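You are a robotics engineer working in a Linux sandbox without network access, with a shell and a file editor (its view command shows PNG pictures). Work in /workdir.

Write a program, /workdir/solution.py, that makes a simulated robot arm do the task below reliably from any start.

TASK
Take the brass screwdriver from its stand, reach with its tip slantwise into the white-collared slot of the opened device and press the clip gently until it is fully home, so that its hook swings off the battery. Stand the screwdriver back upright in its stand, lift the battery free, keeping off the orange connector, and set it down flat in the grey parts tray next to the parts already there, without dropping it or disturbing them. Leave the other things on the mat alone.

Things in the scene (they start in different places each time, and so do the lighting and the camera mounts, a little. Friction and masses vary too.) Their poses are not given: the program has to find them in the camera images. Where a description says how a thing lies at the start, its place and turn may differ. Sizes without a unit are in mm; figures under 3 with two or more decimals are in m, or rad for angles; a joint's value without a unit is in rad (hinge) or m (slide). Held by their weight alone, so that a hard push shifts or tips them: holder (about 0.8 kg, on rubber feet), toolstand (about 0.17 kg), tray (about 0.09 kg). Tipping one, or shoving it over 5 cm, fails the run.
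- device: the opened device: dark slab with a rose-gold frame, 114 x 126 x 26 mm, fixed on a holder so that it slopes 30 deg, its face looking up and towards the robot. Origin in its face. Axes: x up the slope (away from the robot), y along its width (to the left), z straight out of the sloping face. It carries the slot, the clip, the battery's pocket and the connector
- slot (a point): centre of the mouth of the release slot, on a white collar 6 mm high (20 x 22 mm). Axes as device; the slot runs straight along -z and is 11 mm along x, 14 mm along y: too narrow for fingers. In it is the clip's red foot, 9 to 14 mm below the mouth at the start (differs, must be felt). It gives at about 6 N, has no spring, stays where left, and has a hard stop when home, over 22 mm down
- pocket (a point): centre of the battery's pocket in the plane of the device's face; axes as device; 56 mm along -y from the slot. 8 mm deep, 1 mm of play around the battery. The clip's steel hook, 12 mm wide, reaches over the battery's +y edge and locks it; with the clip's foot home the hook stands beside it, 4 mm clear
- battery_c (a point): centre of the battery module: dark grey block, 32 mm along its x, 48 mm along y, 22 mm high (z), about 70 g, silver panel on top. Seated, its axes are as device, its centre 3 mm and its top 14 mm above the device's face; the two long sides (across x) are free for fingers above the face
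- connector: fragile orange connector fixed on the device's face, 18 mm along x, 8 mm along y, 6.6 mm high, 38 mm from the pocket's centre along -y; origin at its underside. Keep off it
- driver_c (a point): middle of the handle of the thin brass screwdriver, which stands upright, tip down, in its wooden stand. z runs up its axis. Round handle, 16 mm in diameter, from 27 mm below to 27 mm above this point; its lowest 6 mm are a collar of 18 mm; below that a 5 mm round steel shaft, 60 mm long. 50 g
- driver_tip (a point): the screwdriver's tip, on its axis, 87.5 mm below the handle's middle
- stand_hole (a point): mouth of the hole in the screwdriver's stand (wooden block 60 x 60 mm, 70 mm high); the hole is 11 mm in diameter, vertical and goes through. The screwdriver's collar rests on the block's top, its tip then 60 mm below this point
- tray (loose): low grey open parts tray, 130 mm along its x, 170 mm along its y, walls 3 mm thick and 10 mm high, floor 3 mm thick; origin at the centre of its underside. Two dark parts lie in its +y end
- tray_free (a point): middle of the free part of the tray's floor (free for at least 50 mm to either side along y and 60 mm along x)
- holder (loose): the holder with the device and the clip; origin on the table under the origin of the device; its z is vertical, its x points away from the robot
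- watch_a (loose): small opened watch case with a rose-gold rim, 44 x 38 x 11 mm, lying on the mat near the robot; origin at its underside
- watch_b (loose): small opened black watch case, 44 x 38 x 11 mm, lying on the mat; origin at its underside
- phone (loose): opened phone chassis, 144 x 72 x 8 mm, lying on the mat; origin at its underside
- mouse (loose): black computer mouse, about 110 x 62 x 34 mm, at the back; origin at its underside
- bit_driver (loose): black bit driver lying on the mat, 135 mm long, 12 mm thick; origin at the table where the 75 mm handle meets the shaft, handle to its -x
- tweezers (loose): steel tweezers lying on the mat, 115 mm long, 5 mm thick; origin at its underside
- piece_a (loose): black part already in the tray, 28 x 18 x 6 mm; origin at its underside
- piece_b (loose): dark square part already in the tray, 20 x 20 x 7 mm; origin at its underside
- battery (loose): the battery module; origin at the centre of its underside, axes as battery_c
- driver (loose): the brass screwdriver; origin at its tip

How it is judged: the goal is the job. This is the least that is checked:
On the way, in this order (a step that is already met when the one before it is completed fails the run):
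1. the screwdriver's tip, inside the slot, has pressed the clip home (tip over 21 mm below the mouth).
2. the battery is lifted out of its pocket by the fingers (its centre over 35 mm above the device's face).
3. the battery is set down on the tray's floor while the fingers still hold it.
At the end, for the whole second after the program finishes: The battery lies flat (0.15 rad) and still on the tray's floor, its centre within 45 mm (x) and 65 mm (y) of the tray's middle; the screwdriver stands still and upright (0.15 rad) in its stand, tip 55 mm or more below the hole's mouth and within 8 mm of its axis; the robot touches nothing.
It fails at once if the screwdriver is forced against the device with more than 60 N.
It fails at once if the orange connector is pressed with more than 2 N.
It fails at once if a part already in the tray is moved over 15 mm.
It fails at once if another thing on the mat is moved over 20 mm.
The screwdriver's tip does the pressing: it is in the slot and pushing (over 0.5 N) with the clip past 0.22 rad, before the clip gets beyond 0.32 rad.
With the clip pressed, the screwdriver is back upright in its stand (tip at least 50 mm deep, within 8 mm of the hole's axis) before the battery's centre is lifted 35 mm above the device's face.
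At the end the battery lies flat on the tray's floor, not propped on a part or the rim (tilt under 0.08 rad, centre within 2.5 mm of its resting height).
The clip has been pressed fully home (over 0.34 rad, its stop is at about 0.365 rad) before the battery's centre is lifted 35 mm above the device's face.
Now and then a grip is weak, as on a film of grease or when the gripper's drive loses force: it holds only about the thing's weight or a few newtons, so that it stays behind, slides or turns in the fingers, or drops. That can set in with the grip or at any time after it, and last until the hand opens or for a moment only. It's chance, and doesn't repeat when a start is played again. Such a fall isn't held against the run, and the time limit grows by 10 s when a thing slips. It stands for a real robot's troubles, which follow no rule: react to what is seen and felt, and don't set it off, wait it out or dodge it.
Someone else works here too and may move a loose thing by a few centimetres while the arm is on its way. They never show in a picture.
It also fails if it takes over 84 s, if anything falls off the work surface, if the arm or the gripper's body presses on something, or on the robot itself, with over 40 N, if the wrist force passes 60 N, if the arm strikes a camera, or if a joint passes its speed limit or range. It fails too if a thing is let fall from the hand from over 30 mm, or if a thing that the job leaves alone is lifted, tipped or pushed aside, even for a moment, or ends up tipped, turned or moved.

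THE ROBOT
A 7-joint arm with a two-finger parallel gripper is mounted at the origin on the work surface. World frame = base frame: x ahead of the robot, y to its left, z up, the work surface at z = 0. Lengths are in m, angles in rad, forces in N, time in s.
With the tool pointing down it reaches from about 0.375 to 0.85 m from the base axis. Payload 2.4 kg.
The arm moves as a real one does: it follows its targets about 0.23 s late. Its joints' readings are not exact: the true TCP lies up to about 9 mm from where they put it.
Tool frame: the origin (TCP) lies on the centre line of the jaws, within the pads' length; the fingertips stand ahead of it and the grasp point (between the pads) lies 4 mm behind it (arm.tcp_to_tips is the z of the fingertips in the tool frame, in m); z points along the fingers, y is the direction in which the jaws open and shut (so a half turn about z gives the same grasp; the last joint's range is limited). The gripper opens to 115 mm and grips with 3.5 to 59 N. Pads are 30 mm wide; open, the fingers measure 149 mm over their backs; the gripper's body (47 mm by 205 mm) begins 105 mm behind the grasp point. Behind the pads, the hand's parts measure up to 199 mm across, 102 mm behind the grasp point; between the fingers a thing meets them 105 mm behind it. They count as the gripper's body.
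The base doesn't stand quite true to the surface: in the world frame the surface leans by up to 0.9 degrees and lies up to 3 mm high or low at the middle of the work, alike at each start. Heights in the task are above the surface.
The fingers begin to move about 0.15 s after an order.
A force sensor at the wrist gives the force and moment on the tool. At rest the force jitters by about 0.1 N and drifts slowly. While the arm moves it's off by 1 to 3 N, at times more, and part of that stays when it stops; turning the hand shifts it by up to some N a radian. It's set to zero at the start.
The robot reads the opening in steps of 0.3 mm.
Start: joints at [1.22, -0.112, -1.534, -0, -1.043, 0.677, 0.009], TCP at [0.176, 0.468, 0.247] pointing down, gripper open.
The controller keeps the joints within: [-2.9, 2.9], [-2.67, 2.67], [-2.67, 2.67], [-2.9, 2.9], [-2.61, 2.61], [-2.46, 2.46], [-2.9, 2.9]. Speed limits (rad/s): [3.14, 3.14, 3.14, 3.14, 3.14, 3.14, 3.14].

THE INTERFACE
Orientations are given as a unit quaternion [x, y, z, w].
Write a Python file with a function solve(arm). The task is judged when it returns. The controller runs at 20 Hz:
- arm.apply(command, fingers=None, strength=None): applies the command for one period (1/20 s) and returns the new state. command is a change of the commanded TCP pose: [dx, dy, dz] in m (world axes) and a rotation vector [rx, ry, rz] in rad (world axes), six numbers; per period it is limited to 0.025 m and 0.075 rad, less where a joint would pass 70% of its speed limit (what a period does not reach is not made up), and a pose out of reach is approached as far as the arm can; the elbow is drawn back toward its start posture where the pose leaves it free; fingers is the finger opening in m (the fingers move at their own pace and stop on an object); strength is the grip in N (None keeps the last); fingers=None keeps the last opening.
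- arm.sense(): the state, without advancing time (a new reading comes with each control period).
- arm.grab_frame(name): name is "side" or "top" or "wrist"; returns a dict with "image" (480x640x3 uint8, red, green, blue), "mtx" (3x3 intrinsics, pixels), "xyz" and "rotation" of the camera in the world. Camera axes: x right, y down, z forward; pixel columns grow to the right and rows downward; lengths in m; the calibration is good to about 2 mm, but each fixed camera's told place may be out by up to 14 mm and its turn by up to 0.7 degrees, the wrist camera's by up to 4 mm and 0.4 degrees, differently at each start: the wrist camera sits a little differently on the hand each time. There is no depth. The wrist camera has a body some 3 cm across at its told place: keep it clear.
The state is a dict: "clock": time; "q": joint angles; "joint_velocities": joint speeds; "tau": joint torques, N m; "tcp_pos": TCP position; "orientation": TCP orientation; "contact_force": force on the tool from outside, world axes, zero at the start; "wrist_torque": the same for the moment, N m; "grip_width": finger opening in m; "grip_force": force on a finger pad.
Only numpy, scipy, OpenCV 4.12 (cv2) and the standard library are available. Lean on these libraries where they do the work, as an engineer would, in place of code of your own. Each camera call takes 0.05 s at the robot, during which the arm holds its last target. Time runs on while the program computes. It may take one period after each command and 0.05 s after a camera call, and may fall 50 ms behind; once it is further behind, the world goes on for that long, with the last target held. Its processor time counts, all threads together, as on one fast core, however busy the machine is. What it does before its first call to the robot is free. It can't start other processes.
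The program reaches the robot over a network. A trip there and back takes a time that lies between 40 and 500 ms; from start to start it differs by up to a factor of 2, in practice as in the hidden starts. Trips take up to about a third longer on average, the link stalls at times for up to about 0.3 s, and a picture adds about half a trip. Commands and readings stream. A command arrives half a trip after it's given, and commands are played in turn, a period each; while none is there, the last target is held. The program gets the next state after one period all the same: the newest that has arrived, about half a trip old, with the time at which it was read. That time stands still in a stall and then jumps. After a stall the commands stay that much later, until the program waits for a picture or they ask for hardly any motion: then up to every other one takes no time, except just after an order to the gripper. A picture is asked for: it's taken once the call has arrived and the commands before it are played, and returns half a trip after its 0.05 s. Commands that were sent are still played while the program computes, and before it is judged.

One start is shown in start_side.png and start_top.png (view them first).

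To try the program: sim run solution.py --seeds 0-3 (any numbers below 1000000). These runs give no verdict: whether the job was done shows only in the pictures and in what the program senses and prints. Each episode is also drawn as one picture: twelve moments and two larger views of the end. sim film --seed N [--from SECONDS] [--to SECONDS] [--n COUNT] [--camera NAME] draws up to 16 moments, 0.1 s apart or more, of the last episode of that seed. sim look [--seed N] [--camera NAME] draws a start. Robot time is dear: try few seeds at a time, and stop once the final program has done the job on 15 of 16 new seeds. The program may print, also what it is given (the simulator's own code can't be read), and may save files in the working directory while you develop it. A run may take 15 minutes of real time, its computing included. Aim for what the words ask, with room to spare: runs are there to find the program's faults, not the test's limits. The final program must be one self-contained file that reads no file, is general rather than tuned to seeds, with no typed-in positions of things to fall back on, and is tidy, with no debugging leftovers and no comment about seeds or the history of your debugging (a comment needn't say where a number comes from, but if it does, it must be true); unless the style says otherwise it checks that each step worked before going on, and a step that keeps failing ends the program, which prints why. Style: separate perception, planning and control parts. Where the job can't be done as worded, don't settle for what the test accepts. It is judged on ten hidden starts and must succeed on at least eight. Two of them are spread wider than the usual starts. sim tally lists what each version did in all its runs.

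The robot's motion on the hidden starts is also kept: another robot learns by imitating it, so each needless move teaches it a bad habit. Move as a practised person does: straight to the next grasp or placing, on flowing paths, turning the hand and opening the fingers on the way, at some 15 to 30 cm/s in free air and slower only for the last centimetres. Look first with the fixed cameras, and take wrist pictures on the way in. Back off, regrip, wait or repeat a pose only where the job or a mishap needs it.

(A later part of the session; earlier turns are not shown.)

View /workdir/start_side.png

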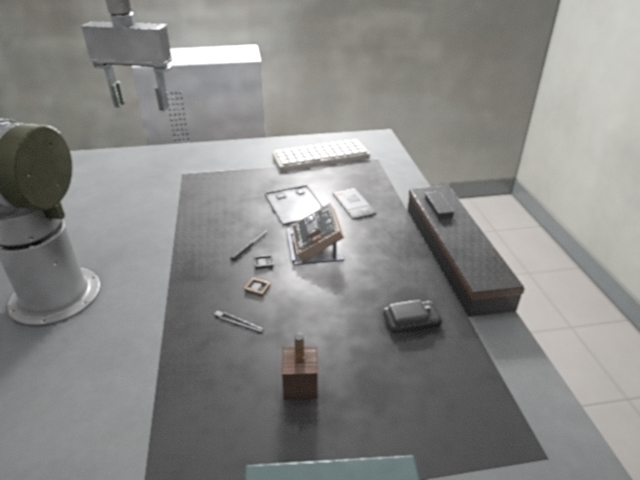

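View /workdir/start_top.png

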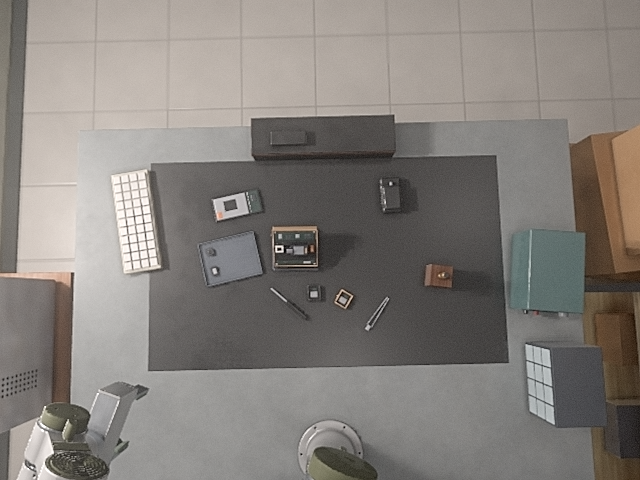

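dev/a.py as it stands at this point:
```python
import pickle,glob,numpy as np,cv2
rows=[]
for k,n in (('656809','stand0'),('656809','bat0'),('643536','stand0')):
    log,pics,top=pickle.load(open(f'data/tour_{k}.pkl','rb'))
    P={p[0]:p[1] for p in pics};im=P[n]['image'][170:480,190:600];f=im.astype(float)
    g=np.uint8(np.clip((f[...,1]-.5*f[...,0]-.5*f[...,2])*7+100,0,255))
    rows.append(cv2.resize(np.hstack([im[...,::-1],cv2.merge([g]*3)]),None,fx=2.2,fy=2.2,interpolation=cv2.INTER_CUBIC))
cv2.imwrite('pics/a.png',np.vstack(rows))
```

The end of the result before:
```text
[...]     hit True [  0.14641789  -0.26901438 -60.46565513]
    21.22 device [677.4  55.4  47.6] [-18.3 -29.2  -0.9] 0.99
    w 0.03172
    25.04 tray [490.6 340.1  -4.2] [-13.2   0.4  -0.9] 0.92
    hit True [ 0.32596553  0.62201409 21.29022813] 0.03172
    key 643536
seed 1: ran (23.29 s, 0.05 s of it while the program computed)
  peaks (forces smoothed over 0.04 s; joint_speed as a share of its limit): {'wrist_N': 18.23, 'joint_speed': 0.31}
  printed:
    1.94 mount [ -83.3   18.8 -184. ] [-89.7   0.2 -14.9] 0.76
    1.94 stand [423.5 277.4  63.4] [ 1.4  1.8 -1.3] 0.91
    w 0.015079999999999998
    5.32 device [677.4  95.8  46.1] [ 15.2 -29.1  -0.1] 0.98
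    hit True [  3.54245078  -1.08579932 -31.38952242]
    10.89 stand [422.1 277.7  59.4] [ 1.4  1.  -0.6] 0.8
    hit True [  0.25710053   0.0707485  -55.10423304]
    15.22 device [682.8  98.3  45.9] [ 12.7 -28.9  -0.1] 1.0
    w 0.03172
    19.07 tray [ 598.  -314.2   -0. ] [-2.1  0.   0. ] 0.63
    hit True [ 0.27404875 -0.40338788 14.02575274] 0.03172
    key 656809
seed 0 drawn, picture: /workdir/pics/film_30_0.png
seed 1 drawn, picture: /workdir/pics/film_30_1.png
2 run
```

```bash
cd /workdir; cat > dev/show.py <<'E'
import pickle,sys,numpy as np,cv2
from scipy.spatial.transform import Rotation as R
np.set_printoptions(precision=1,suppress=True,linewidth=200,floatmode='fixed')
log,pics=pickle.load(open(f'data/run_{sys.argv[1]}.pkl','rb'))
a=list(map(float,sys.argv[2:]))
if not a:
    ims=[cv2.putText(np.ascontiguousarray(p[1]['image'][...,::-1]),str(p[2]['clock']),(5,25),0,.8,(0,255,255),2) for p in pics[1:]]
    ims+=[ims[0]*0]*(-len(ims)%3);cv2.imwrite('pics/a.png',np.vstack([np.hstack(ims[i:i+3]) for i in range(0,len(ims),3)]))
for t0,t1 in zip(a[::2],a[1::2]):
    L=[l for l in log if t0<=l[2]['clock']<=t1];m=L[len(L)//2][2];T=R.from_quat(m['orientation']).inv();o=m['tcp_pos']
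    for p,f,s in L: print(f"{s['clock']:.2f}",T.apply(p-o)*1e3,T.apply(s['tcp_pos']-o)*1e3,'F',T.apply(s['contact_force']),f"w {s['grip_width']*1e3:.1f} g {s['grip_force']:.1f}",f if f is not None else '')
    print()
E
python3 dev/show.py 656809;python3 dev/show.py 656809 2.3 3.7 5.3 9.3 12 13.8 15.9 17.3 19.5 21.3
```

View /workdir/pics/a.png

View /workdir/pics/film_30_1.png

```text
2.33 [ -1.1  -0.5 -39.3] [-24.9   2.3 -74.9] F [-0.7  0.2 -0.0] w 74.9 g 0.0 
2.38 [ -0.1  -0.6 -31.9] [-23.8  -0.3 -74.4] F [-1.5 -0.9 -1.4] w 68.6 g 0.0 
2.43 [ -0.1  -0.7 -25.9] [-21.6  -1.8 -71.7] F [-0.4  0.0 -1.6] w 62.7 g 0.0 
2.49 [ -0.1  -0.7 -20.0] [-16.9  -1.6 -65.3] F [-1.4 -1.1 -0.7] w 55.4 g 0.0 
2.54 [ -0.1  -0.7 -14.1] [-12.1  -0.9 -58.1] F [-0.7 -0.2 -0.4] w 49.1 g 0.0 
2.58 [-0.1 -0.7 -8.2] [ -8.7  -0.4 -52.0] F [-0.9 -0.9  0.5] w 43.9 g 0.0 
2.64 [-0.1 -0.7 -2.4] [ -5.3  -0.3 -43.9] F [-0.0 -0.9 -0.5] w 36.9 g 0.0 
2.69 [-0.2 -0.7  2.4] [ -3.4  -0.5 -37.5] F [ 0.6 -0.3 -0.7] w 32.5 g 0.0 
2.74 [-0.2 -0.7  5.3] [ -2.2  -0.8 -31.3] F [ 0.3  0.3 -1.6] w 30.9 g 0.0 
2.79 [-0.2 -0.7  6.3] [ -1.5  -0.9 -25.2] F [-0.5 -0.1 -1.3] w 30.4 g 0.0 
2.83 [-0.2 -0.7  6.3] [ -1.1  -1.0 -20.2] F [-0.1 -0.5 -0.5] w 30.2 g 0.0 0.0
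2.89 [-0.2 -0.7  6.3] [ -0.7  -0.9 -13.3] F [-1.0  0.1 -0.2] w 30.2 g 0.0 
2.94 [-0.2 -0.7  6.3] [-0.4 -0.7 -7.8] F [-0.1  0.4 -0.3] w 29.9 g 0.0 
2.99 [-0.2 -0.7  6.3] [-0.2 -0.3 -3.0] F [-0.2  0.5  0.8] w 29.9 g 0.0 
3.03 [-0.2 -0.7  6.3] [0.0 0.0 0.0] F [ 0.1 -0.7  0.6] w 29.9 g 0.0 
3.09 [-0.2 -0.7  6.3] [ 0.0 -0.1  2.7] F [-0.5  0.1  1.2] w 29.1 g 0.0 
3.14 [-0.2 -0.7  6.3] [-0.1 -0.5  3.9] F [-0.6 -0.4  0.1] w 25.0 g 0.0 
3.19 [-0.2 -0.7  6.3] [-0.2 -0.9  4.6] F [-0.2 -0.6  0.5] w 19.5 g 0.0 
3.24 [-0.2 -0.7  6.3] [-0.3 -1.1  4.9] F [-0.5 -0.0 -3.0] w 15.1 g 40.0 
3.29 [-0.2 -0.7  5.3] [-0.3 -1.4  4.9] F [-0.3 -0.3 -3.7] w 15.1 g 39.9 
3.34 [-0.2 -0.7  2.4] [-0.3 -1.4  4.9] F [-0.2  0.6 -5.0] w 15.1 g 39.9 
3.38 [-0.1 -0.7 -2.6] [-0.3 -1.4  5.0] F [ 0.1  0.9 -6.3] w 15.1 g 39.9 
3.43 [-0.1 -0.7 -9.5] [-0.3 -1.4  5.0] F [-0.1  1.1 -7.4] w 15.1 g 39.9 
3.48 [ -0.1  -0.7 -18.4] [-0.3 -1.4  5.0] F [-0.0  1.0 -7.4] w 15.1 g 39.9 
3.54 [ -0.1  -0.6 -29.2] [-0.3 -1.4  5.0] F [-0.1  1.1 -7.3] w 15.1 g 39.9 
3.59 [ -0.1  -0.6 -42.1] [-0.3 -1.4  5.0] F [-0.1  1.0 -7.3] w 15.1 g 39.9 
3.63 [ -0.1  -0.6 -56.0] [-0.3 -1.4  5.0] F [-0.2  0.5 -5.5] w 15.1 g 39.9 
3.69 [ -0.1  -0.6 -69.9] [ 0.1 -0.2  4.1] F [-0.7 -0.7  3.3] w 15.1 g 39.9 

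5.35 [-31.4  -7.6 -56.8] [-32.8  -5.7 -66.0] F [1.0 1.0 0.7] w 15.1 g 39.9 
5.42 [-29.2  -7.1 -55.2] [-32.5  -5.5 -62.0] F [0.2 0.9 1.4] w 15.1 g 39.9 
5.47 [-25.5  -6.1 -52.5] [-32.5  -6.5 -60.4] F [-0.2  0.3  0.5] w 15.1 g 39.9 
5.52 [-21.0  -5.0 -49.2] [-32.4  -7.5 -59.6] F [-0.4 -0.3 -0.0] w 15.1 g 39.9 
5.57 [-16.5  -3.9 -45.9] [-32.4  -8.1 -58.9] F [-0.6 -1.0  0.4] w 15.1 g 39.9 
5.61 [-12.0  -2.8 -42.6] [-32.1  -8.2 -58.3] F [-1.1  0.2  0.2] w 15.1 g 39.9 
5.67 [ -7.5  -1.7 -39.3] [-30.9  -8.1 -57.0] F [-0.5  0.2  0.2] w 15.1 g 39.9 
5.72 [ -3.4  -0.7 -35.5] [-28.9  -7.7 -55.3] F [-1.1  1.0  0.5] w 15.1 g 39.9 
5.76 [ -0.6   0.0 -30.6] [-26.5  -7.0 -53.4] F [-1.2  0.1  0.2] w 15.1 g 39.9 
5.82 [ -0.3   0.1 -25.6] [-22.6  -5.7 -50.3] F [-0.9  1.0  0.6] w 15.1 g 39.9 
5.85 [ -0.3   0.1 -22.0] [-20.1  -4.8 -48.3] F [-0.5  0.3  0.3] w 15.1 g 39.9 
5.92 [ -0.3   0.1 -20.1] [-14.8  -3.0 -44.0] F [-1.5  0.9  0.3] w 15.1 g 39.9 
5.96 [ -0.3   0.1 -18.4] [-11.4  -1.7 -40.9] F [-0.2  1.5  0.3] w 15.1 g 39.9 
6.02 [ -0.3   0.1 -16.6] [ -7.3   0.1 -36.1] F [-0.6 -0.1  0.4] w 15.1 g 39.9 
6.06 [ -0.3   0.1 -14.9] [ -5.1   1.5 -32.4] F [ 0.9 -0.9 -0.3] w 15.1 g 39.9 
6.12 [ -0.3   0.1 -13.2] [ -3.2   3.3 -27.6] F [-0.6  0.1  0.9] w 15.1 g 39.9 
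6.17 [ -0.3   0.1 -11.4] [ -2.2   4.3 -24.1] F [0.2 0.1 0.7] w 15.1 g 39.9 
6.22 [-0.3  0.1 -9.7] [ -1.6   4.7 -21.2] F [-1.1  0.2 -0.1] w 15.1 g 39.9 
6.26 [-0.3  0.1 -8.3] [ -1.3   4.3 -19.4] F [-0.9  0.0  0.1] w 15.1 g 39.9 
6.32 [-0.3  0.1 -7.6] [ -1.0   2.7 -17.5] F [-0.7  0.7  0.6] w 15.1 g 39.9 
6.37 [-0.3  0.1 -7.0] [ -0.8   1.5 -16.0] F [-0.5  0.5  0.6] w 15.1 g 39.9 
6.40 [-0.3  0.1 -6.4] [ -0.7   1.0 -14.9] F [-1.0 -0.3 -0.2] w 15.1 g 39.9 
6.47 [-0.3  0.1 -5.8] [ -0.7   0.8 -12.7] F [-0.3  0.1  0.8] w 15.1 g 39.9 
6.52 [-0.3  0.1 -5.2] [ -0.6   0.9 -11.0] F [ 0.1 -0.0  0.5] w 15.1 g 39.9 
6.56 [-0.3  0.1 -4.6] [-0.6  1.0 -9.8] F [-0.9 -0.2  0.6] w 15.1 g 39.9 
6.62 [-0.3  0.1 -4.0] [-0.6  0.9 -8.5] F [-0.6  0.1  0.9] w 15.1 g 39.9 
6.66 [-0.3  0.1 -3.4] [-0.5  0.8 -7.8] F [-0.2  0.0  0.4] w 15.1 g 39.9 
6.71 [-0.3  0.1 -2.8] [-0.4  0.5 -7.0] F [ 0.1  0.3 -0.7] w 15.1 g 39.9 
6.77 [-0.3  0.1 -2.2] [-0.4  0.3 -6.2] F [-0.1 -0.0  0.0] w 15.1 g 39.9 
6.82 [-0.3  0.1 -1.6] [-0.3  0.2 -5.6] F [-0.5  0.1  0.9] w 15.1 g 39.9 
6.86 [-0.3  0.1 -1.0] [-0.3  0.2 -5.0] F [-0.9 -0.3  0.6] w 15.1 g 39.9 
6.92 [-0.3  0.1 -0.4] [-0.3  0.3 -4.3] F [-0.8  0.3  0.4] w 15.1 g 39.9 
6.96 [-0.3  0.1  0.2] [-0.2  0.3 -3.7] F [-0.9 -0.0  0.1] w 15.1 g 39.9 
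7.02 [-0.3  0.1  0.8] [-0.2  0.3 -3.0] F [-0.2 -0.3  0.4] w 15.1 g 39.9 
7.05 [-0.3  0.1  1.4] [-0.2  0.3 -2.6] F [-0.1 -0.4  0.8] w 15.1 g 39.9 
7.12 [-0.3  0.1  2.0] [-0.1  0.3 -1.8] F [-0.8  0.0 -0.0] w 15.1 g 39.9 
7.15 [-0.3  0.1  2.6] [-0.1  0.3 -1.4] F [-0.7 -0.0  0.2] w 15.1 g 39.9 
7.22 [-0.3  0.1  3.2] [-0.1  0.3 -0.5] F [-0.3  0.2  0.5] w 15.1 g 39.9 
7.27 [-0.3  0.1  3.8] [-0.0  0.3 -0.1] F [-0.1  0.7 -4.9] w 15.1 g 39.9 
7.31 [-0.3  0.1  4.3] [0.0 0.0 0.0] F [-0.2  1.2 -6.3] w 15.1 g 39.9 
7.37 [-0.3  0.1  4.9] [-0.0 -0.0  0.6] F [-0.4  1.2 -6.6] w 15.1 g 39.9 
7.41 [-0.3  0.1  5.5] [-0.0  0.0  1.2] F [-0.3  1.1 -6.3] w 15.1 g 39.9 
7.47 [-0.3  0.1  6.1] [-0.0  0.0  2.0] F [-0.8  0.8 -6.3] w 15.1 g 39.9 
7.52 [-0.3  0.1  6.7] [0.0 0.1 2.7] F [-1.3  1.0 -6.4] w 15.1 g 39.9 
7.57 [-0.3  0.1  7.3] [-0.1  0.1  3.4] F [-1.2  1.1 -6.1] w 15.1 g 39.9 
7.60 [-0.3  0.1  7.9] [-0.1  0.2  3.9] F [-1.5  0.7 -5.8] w 15.1 g 39.9 
7.66 [-0.3  0.1  8.5] [-0.0  0.1  4.6] F [-1.1  0.9 -6.2] w 15.1 g 39.9 
7.71 [-0.3  0.1  9.1] [-0.0  0.1  5.2] F [-1.5  0.3 -5.9] w 15.1 g 39.9 
7.77 [-0.3  0.1  9.7] [-0.0  0.1  5.9] F [-1.3  0.1 -6.3] w 15.1 g 39.9 
7.80 [-0.3  0.1 10.3] [0.0 0.1 6.3] F [-1.6  0.3 -6.5] w 15.1 g 39.9 
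7.86 [-0.3  0.1 10.9] [0.0 0.1 7.0] F [-2.0  0.5 -5.8] w 15.1 g 39.9 
7.91 [-0.3  0.1 11.5] [0.1 0.2 7.7] F [-1.7  0.4 -6.1] w 15.1 g 39.9 
7.97 [-0.3  0.1 12.1] [0.1 0.2 8.4] F [-1.7 -0.1 -5.7] w 15.1 g 39.9 
8.02 [-0.3  0.1 12.7] [0.1 0.2 9.0] F [-2.1 -0.1 -6.1] w 15.1 g 39.9 
8.07 [-0.3  0.1 13.3] [0.1 0.2 9.6] F [-2.7  0.4 -5.9] w 15.1 g 39.9 
8.12 [-0.3  0.1 13.9] [ 0.2  0.2 10.2] F [-2.2 -0.0 -6.0] w 15.1 g 39.9 
8.17 [-0.3  0.1 14.5] [ 0.2  0.2 10.8] F [-2.1 -0.1 -5.7] w 15.1 g 39.9 
8.21 [-0.3  0.1 15.1] [ 0.2  0.2 11.3] F [-2.7  0.1 -5.3] w 15.1 g 39.9 
8.27 [-0.3  0.1 15.6] [ 0.3  0.2 12.0] F [-2.5  0.6 -7.7] w 15.1 g 39.9 
8.32 [-0.3  0.1 16.2] [ 0.3  0.1 12.2] F [ -2.2   1.1 -10.5] w 15.1 g 39.9 
8.36 [-0.3  0.1 16.8] [ 0.4 -0.4 12.6] F [-2.0  0.7 -9.2] w 15.1 g 39.9 
8.40 [-0.3  0.1 17.4] [ 0.6 -0.9 13.0] F [-2.0 -0.2 -9.9] w 15.1 g 39.9 
8.47 [-0.3  0.1 18.0] [ 0.7 -1.6 13.6] F [-2.1  0.2 -9.6] w 15.1 g 39.9 
8.52 [-0.3  0.1 18.6] [ 0.7 -1.9 14.1] F [ -2.5   0.3 -12.0] w 15.1 g 39.9 
8.57 [-0.3  0.1 19.1] [ 0.8 -2.4 14.5] F [ -2.4  -0.0 -10.7] w 15.1 g 39.9 
8.62 [-0.3  0.1 19.4] [ 0.8 -2.8 15.0] F [ -2.9  -0.2 -12.3] w 15.1 g 39.9 
8.66 [-0.3  0.1 19.7] [ 0.8 -3.0 15.4] F [ -3.1   0.1 -12.8] w 15.1 g 39.9 
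8.70 [-0.3  0.1 18.8] [ 0.8 -3.3 15.8] F [ -2.8  -0.2 -13.1] w 15.1 g 39.9 
8.76 [-0.3  0.1 15.8] [ 1.0 -3.8 16.3] F [ -2.8  -1.0 -11.9] w 15.1 g 39.9 
8.81 [-0.3  0.1 10.9] [ 0.9 -4.1 16.9] F [ -3.1  -1.0 -14.3] w 15.1 g 39.9 
8.86 [-0.3  0.1  4.9] [ 1.0 -4.4 17.2] F [ -2.7  -0.8 -15.0] w 15.1 g 39.9 
8.92 [-0.3  0.1 -1.0] [ 1.0 -4.5 17.6] F [ -3.6  -0.8 -14.5] w 15.1 g 39.9 
8.96 [-0.3  0.1 -7.0] [ 0.9 -4.4 17.6] F [ -3.5  -0.9 -12.2] w 15.1 g 39.9 
9.01 [ -0.3   0.1 -13.0] [ 0.9 -4.5 17.6] F [ -3.6  -0.9 -11.7] w 15.1 g 39.9 
9.07 [ -0.3   0.1 -18.9] [ 1.0 -3.8 16.8] F [-2.5 -0.4 -1.4] w 15.1 g 39.9 
9.12 [ -0.3   0.1 -25.3] [ 1.4 -3.8 14.1] F [ 0.1 -0.5  1.3] w 15.1 g 39.9 
9.17 [ -0.3   0.1 -33.5] [ 1.2 -3.9  9.3] F [ 0.3 -0.6  0.9] w 15.1 g 39.9 
9.21 [ -0.3   0.1 -43.7] [ 0.3 -3.9  4.8] F [-0.9 -1.9 -0.0] w 15.1 g 39.9 
9.27 [ -0.2   0.1 -55.9] [ 0.2 -3.7 -1.9] F [-0.5 -0.7  1.3] w 15.1 g 39.9 

12.00 [  0.7   2.0 -12.3] [  0.3   1.1 -45.9] F [ 0.7 -1.1  0.4] w 15.1 g 39.9 
12.05 [ 0.7  2.1 -6.7] [  0.3   1.0 -42.2] F [ 0.1 -1.3 -0.1] w 15.1 g 39.9 
12.10 [ 0.7  2.1 -2.8] [  0.4   1.2 -37.5] F [-0.8 -1.9  1.5] w 15.1 g 39.9 
12.15 [ 0.7  2.1 -0.9] [  0.5   1.6 -32.2] F [-0.4 -0.6  0.8] w 15.1 g 39.9 
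12.20 [ 0.7  2.1 -0.2] [  0.6   1.9 -26.7] F [-1.0 -0.3 -0.6] w 15.1 g 39.9 
12.25 [0.7 2.1 0.4] [  0.7   2.0 -21.1] F [-0.9 -0.2  0.2] w 15.1 g 39.9 
12.30 [0.7 2.1 1.0] [  0.7   2.2 -15.6] F [ 0.0 -1.2 -0.1] w 15.1 g 39.9 
12.33 [0.7 2.1 1.6] [  0.8   2.5 -12.3] F [ 0.8 -1.1  1.1] w 15.1 g 39.9 
12.40 [0.7 2.1 2.2] [ 1.0  3.0 -6.9] F [ 0.3 -0.4  0.3] w 15.1 g 39.9 
12.45 [0.7 2.1 2.8] [ 1.0  2.9 -4.3] F [-0.3 -0.3  0.3] w 15.1 g 39.9 
12.50 [0.7 2.1 3.4] [ 0.9  2.5 -2.5] F [-0.6  0.1 -0.3] w 15.1 g 39.9 
12.55 [0.7 2.1 4.0] [ 0.7  2.1 -1.3] F [-0.4 -0.8 -0.4] w 15.1 g 39.9 
12.60 [0.7 2.1 4.6] [ 0.6  1.9 -0.4] F [-0.7 -0.4 -3.8] w 15.1 g 39.9 
12.64 [0.7 2.1 4.6] [ 0.6  1.6 -0.4] F [-0.3  0.6 -4.3] w 15.1 g 39.9 0.06
12.70 [0.7 2.1 4.6] [ 0.4  1.2 -0.3] F [  0.1   1.7 -11.5] w 15.1 g 39.9 
12.75 [0.7 2.1 4.6] [ 0.3  1.0 -0.2] F [  0.6   2.4 -14.2] w 15.1 g 40.0 
12.80 [0.7 2.1 4.6] [ 0.2  0.7 -0.2] F [  0.6   2.5 -16.5] w 15.1 g 40.0 
12.85 [0.7 2.1 4.6] [ 0.1  0.4 -0.1] F [  0.6   2.6 -18.6] w 15.1 g 40.0 
12.90 [0.7 2.1 4.6] [0.0 0.0 0.0] F [ 0.2  0.8 -4.7] w 16.1 g 1.0 
12.95 [0.7 2.1 4.6] [-0.4 -0.5  2.5] F [-1.5 -2.2 -0.9] w 20.3 g 0.1 
13.00 [0.7 2.1 3.6] [0.7 2.0 4.6] F [1.6 1.2 0.0] w 25.7 g 0.0 
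13.03 [0.7 2.1 0.7] [0.8 2.1 5.0] F [ 0.5  0.9 -0.3] w 29.6 g 0.0 
13.08 [ 0.7  2.1 -4.2] [0.4 1.4 4.8] F [-1.1 -0.9 -0.1] w 35.6 g 0.0 
13.15 [  0.7   2.1 -10.9] [0.6 1.6 4.9] F [-0.3 -0.2 -0.3] w 43.9 g 0.0 
13.20 [  0.6   2.0 -19.6] [0.6 1.8 5.1] F [-0.4 -0.2 -0.2] w 50.2 g 0.0 
13.25 [  0.6   2.0 -30.3] [0.6 1.8 5.0] F [-0.5 -0.4 -0.3] w 55.9 g 0.0 
13.30 [  0.6   1.9 -42.8] [0.5 1.4 4.8] F [-0.7 -1.0 -0.4] w 58.5 g 0.0 
13.35 [  0.6   1.8 -55.6] [0.8 2.5 4.7] F [-0.3 -1.9  1.0] w 59.5 g 0.0 
13.38 [  1.8   1.0 -66.3] [1.6 4.4 3.7] F [-0.8 -0.2  2.5] w 59.8 g 0.0 
13.45 [  4.7  -0.9 -74.4] [ 2.4  6.4 -2.8] F [1.2 1.6 1.3] w 60.1 g 0.0 
13.50 [  8.9  -3.8 -80.0] [  1.7   4.8 -11.6] F [-0.8  0.6  1.1] w 60.1 g 0.0 
13.55 [ 14.9  -7.8 -83.4] [  1.0   2.9 -22.3] F [-1.0 -0.4 -0.6] w 60.1 g 0.0 
13.59 [ 22.8 -13.0 -84.6] [  0.6   1.7 -31.9] F [0.8 0.8 1.1] w 60.1 g 0.0 
13.64 [ 32.2 -19.3 -83.6] [  0.1   0.5 -43.3] F [-0.3 -1.1  0.7] w 60.1 g 0.0 
13.69 [ 42.8 -26.3 -82.2] [ -0.3  -0.7 -53.8] F [ 0.4 -0.9  0.6] w 60.1 g 0.0 
13.75 [ 53.5 -33.4 -80.7] [  0.4  -2.2 -64.0] F [-0.7 -1.4 -1.4] w 60.1 g 0.0 
13.79 [ 64.1 -40.5 -79.2] [  3.0  -4.1 -69.6] F [-0.7 -0.4 -0.9] w 60.1 g 0.0 

15.93 [-0.1  0.4  0.7] [  1.0   2.3 -18.8] F [-0.5 -0.9 -0.1] w 46.0 g 0.0 0.0
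15.97 [-0.1  0.4  0.7] [  0.5   2.4 -14.5] F [ 0.4 -0.1 -0.3] w 46.0 g 0.0 
16.02 [-0.1  0.4  0.7] [  0.2   2.5 -10.5] F [-0.6  0.3 -0.4] w 46.0 g 0.0 
16.07 [-0.1  0.4  0.7] [ 0.0  2.3 -7.0] F [0.5 0.9 0.6] w 46.0 g 0.0 
16.12 [-0.1  0.4  0.7] [-0.0  2.3 -4.6] F [0.4 0.5 0.5] w 46.0 g 0.0 
16.17 [-0.1  0.4  0.7] [-0.1  2.2 -2.5] F [-1.1 -0.1  0.0] w 46.0 g 0.0 
16.23 [-0.1  0.4  0.7] [-0.1  1.9 -1.0] F [-0.6  0.3 -0.2] w 42.6 g 0.0 
16.27 [-0.1  0.4  0.7] [-0.1  1.3 -0.4] F [-0.9 -0.2  0.2] w 37.4 g 0.0 
16.32 [-0.1  0.4  0.7] [-0.0  0.5 -0.0] F [-0.4 -2.6 -4.9] w 31.7 g 23.5 
16.38 [-0.1  0.4 -0.3] [-0.0  0.0 -0.0] F [ 0.0 -0.1 -4.9] w 31.7 g 30.0 
16.42 [-0.1  0.4 -3.0] [-0.0  0.0 -0.0] F [ 0.1  0.6 -4.8] w 31.7 g 30.0 
16.47 [-0.1  0.4 -6.0] [-0.0  0.0 -0.0] F [-0.2  0.9 -6.7] w 31.7 g 30.0 
16.52 [-0.1  0.4 -9.0] [-0.0  0.0  0.0] F [-0.2  1.2 -8.4] w 31.7 g 30.0 
16.57 [ -0.1   0.4 -11.9] [-0.0  0.0 -0.0] F [-0.2  1.1 -8.7] w 31.7 g 30.0 
16.62 [ -0.1   0.4 -15.4] [0.0 0.0 0.0] F [-0.3  1.1 -8.7] w 31.7 g 30.0 
16.68 [ -0.1   0.4 -20.8] [-0.0  0.0 -0.0] F [-0.4  1.2 -7.9] w 31.7 g 30.0 
16.72 [ -0.1   0.4 -28.1] [ 0.0 -0.0 -0.1] F [-0.2  0.4  0.6] w 31.7 g 30.0 
16.77 [ -0.1   0.4 -37.5] [-0.0  0.1 -1.1] F [-0.0  1.2  1.6] w 31.7 g 30.0 
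16.82 [ -0.1   0.4 -48.8] [-0.1 -1.6 -4.6] F [-0.5  1.7  1.7] w 31.7 g 30.0 
16.88 [  1.5   1.0 -60.0] [-0.4 -1.7 -7.9] F [-0.6  1.7  1.2] w 31.7 g 30.0 
16.93 [  5.4   2.2 -69.0] [ -0.6  -2.5 -11.6] F [ 0.1 -1.3  1.3] w 31.7 g 30.0 
16.98 [ 11.5   4.1 -76.2] [ -1.1  -2.6 -16.7] F [ 0.1  0.0 -0.0] w 31.7 g 30.0 
17.02 [ 20.2   6.9 -81.9] [ -1.8  -1.9 -22.8] F [-0.2 -0.7  0.9] w 31.7 g 30.0 
17.06 [ 31.6  10.5 -85.7] [ -2.4  -1.4 -27.6] F [-0.6  1.3  1.8] w 31.7 g 30.0 
17.12 [ 44.2  14.5 -87.9] [ -2.5  -1.3 -37.5] F [-1.2  0.6  1.4] w 31.7 g 30.0 
17.17 [ 56.8  18.4 -89.9] [ -1.1  -2.0 -46.8] F [-2.3 -0.9  1.2] w 31.7 g 30.0 
17.22 [ 69.4  22.4 -92.0] [  2.1  -2.5 -56.0] F [-1.9  0.3  1.4] w 31.7 g 30.0 
17.27 [ 82.1  26.4 -94.0] [  8.1  -1.2 -65.2] F [ 0.0 -1.0 -0.3] w 31.7 g 30.0 

19.51 [-1.1  1.2 -6.9] [-17.9   0.7 -34.0] F [-1.3 -0.6  0.3] w 31.7 g 30.0 
19.57 [-1.1  1.2 -5.0] [-15.1   2.4 -28.7] F [-0.7  0.1  1.5] w 31.7 g 30.0 
19.62 [-1.1  1.2 -4.2] [-11.5   2.7 -24.8] F [-0.6  0.9  0.2] w 31.7 g 30.0 
19.66 [-1.1  1.2 -3.6] [ -8.3   2.3 -21.7] F [ 0.1  1.3 -0.1] w 31.7 g 30.0 
19.72 [-1.1  1.2 -3.0] [ -5.1   2.1 -17.2] F [0.6 0.3 0.2] w 31.7 g 30.0 
19.77 [-1.1  1.2 -2.4] [ -4.0   2.3 -13.1] F [ 1.1 -1.0  0.8] w 31.7 g 30.0 
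19.82 [-1.1  1.2 -1.8] [-3.6  2.6 -9.6] F [ 0.5 -0.9  1.1] w 31.7 g 30.0 
19.86 [-1.1  1.2 -1.2] [-3.2  2.7 -7.4] F [ 0.1 -0.0  1.8] w 31.7 g 30.0 
19.92 [-1.1  1.2 -0.7] [-2.3  2.0 -5.9] F [-0.0 -0.3  0.6] w 31.7 g 30.0 
19.97 [-1.1  1.2 -0.1] [-1.6  1.3 -5.2] F [-0.3 -0.6  0.4] w 31.7 g 30.0 
20.02 [-1.1  1.2  0.5] [-1.2  0.9 -4.5] F [-0.2 -0.2  0.8] w 31.7 g 30.0 
20.07 [-1.1  1.2  1.1] [-1.1  0.8 -3.8] F [-0.2  0.5  0.5] w 31.7 g 30.0 
20.12 [-1.1  1.2  1.7] [-0.9  0.7 -3.1] F [-0.7  0.0  0.8] w 31.7 g 30.0 
20.16 [-1.1  1.2  2.3] [-0.7  0.5 -2.7] F [-0.7 -0.2  0.3] w 31.7 g 30.0 
20.21 [-1.1  1.2  2.9] [-0.5  0.4 -2.1] F [-0.7 -0.2  0.3] w 31.7 g 30.0 
20.27 [-1.1  1.2  3.5] [-0.3  0.2 -1.5] F [-0.5 -0.7  0.8] w 31.7 g 30.0 
20.32 [-1.1  1.2  4.1] [-0.2  0.2 -1.0] F [-0.2 -0.2  1.0] w 31.7 g 30.0 
20.35 [-1.1  1.2  4.7] [-0.2  0.1 -0.6] F [-0.3 -0.4  0.9] w 31.7 g 30.0 
20.41 [-1.1  1.2  5.3] [0.0 0.0 0.0] F [-0.6 -0.3  0.9] w 31.7 g 30.0 
20.46 [-1.1  1.2  5.8] [ 0.1 -0.1  0.5] F [-0.2 -0.8  1.3] w 31.7 g 30.0 
20.52 [-1.1  1.2  6.4] [ 0.3 -0.2  1.1] F [-0.3 -0.4  0.3] w 31.7 g 30.0 
20.56 [-1.1  1.2  7.0] [ 0.3 -0.3  1.6] F [ 0.2 -0.5  0.3] w 31.7 g 30.0 
20.62 [-1.1  1.2  7.6] [0.1 0.0 2.6] F [0.5 0.0 0.7] w 31.7 g 30.0 
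20.67 [-1.1  1.2  8.2] [-0.3  0.4  3.6] F [ 0.1 -0.0  0.2] w 31.7 g 30.0 
20.72 [-1.1  1.2  8.8] [-0.6  0.8  4.6] F [ 0.2 -0.2 -0.0] w 31.7 g 30.0 
20.77 [-1.1  1.2  9.4] [-0.7  0.9  5.4] F [ 0.2  0.2 -5.1] w 31.7 g 30.0 
20.81 [-1.1  1.2  9.4] [-0.6  0.8  5.3] F [-0.2  0.6 -1.9] w 31.7 g 30.0 0.05
20.87 [-1.1  1.2  9.4] [-0.4  0.7  5.4] F [-0.5  0.9 -6.9] w 31.7 g 30.0 
20.91 [-1.1  1.2  9.4] [-0.4  0.7  5.4] F [-0.9  1.2 -8.4] w 31.7 g 30.0 
20.96 [-1.1  1.2  9.4] [-0.4  0.7  5.5] F [ -1.4   1.6 -10.8] w 31.7 g 30.0 
21.02 [-1.1  1.2  9.4] [-0.2  0.5  5.5] F [ -1.6   1.4 -13.0] w 31.7 g 30.1 
21.07 [-1.1  1.2  9.4] [ 0.3 -0.1  5.8] F [ 0.2  0.5 -2.0] w 32.8 g 0.0 
21.12 [-1.1  1.2  9.4] [ 0.4 -0.4  8.0] F [ 0.0 -1.5  0.2] w 36.9 g 0.0 
21.17 [-1.1  1.2  8.4] [-1.1  1.4  9.8] F [-1.3  0.6  1.4] w 42.4 g 0.0 
21.22 [-1.1  1.2  5.5] [-0.9  1.2 10.4] F [ 0.2 -0.8  0.8] w 47.1 g 0.0 
21.26 [-1.1  1.2  0.6] [-0.9  1.2 10.2] F [-0.5 -0.5  0.3] w 48.9 g 0.0
```

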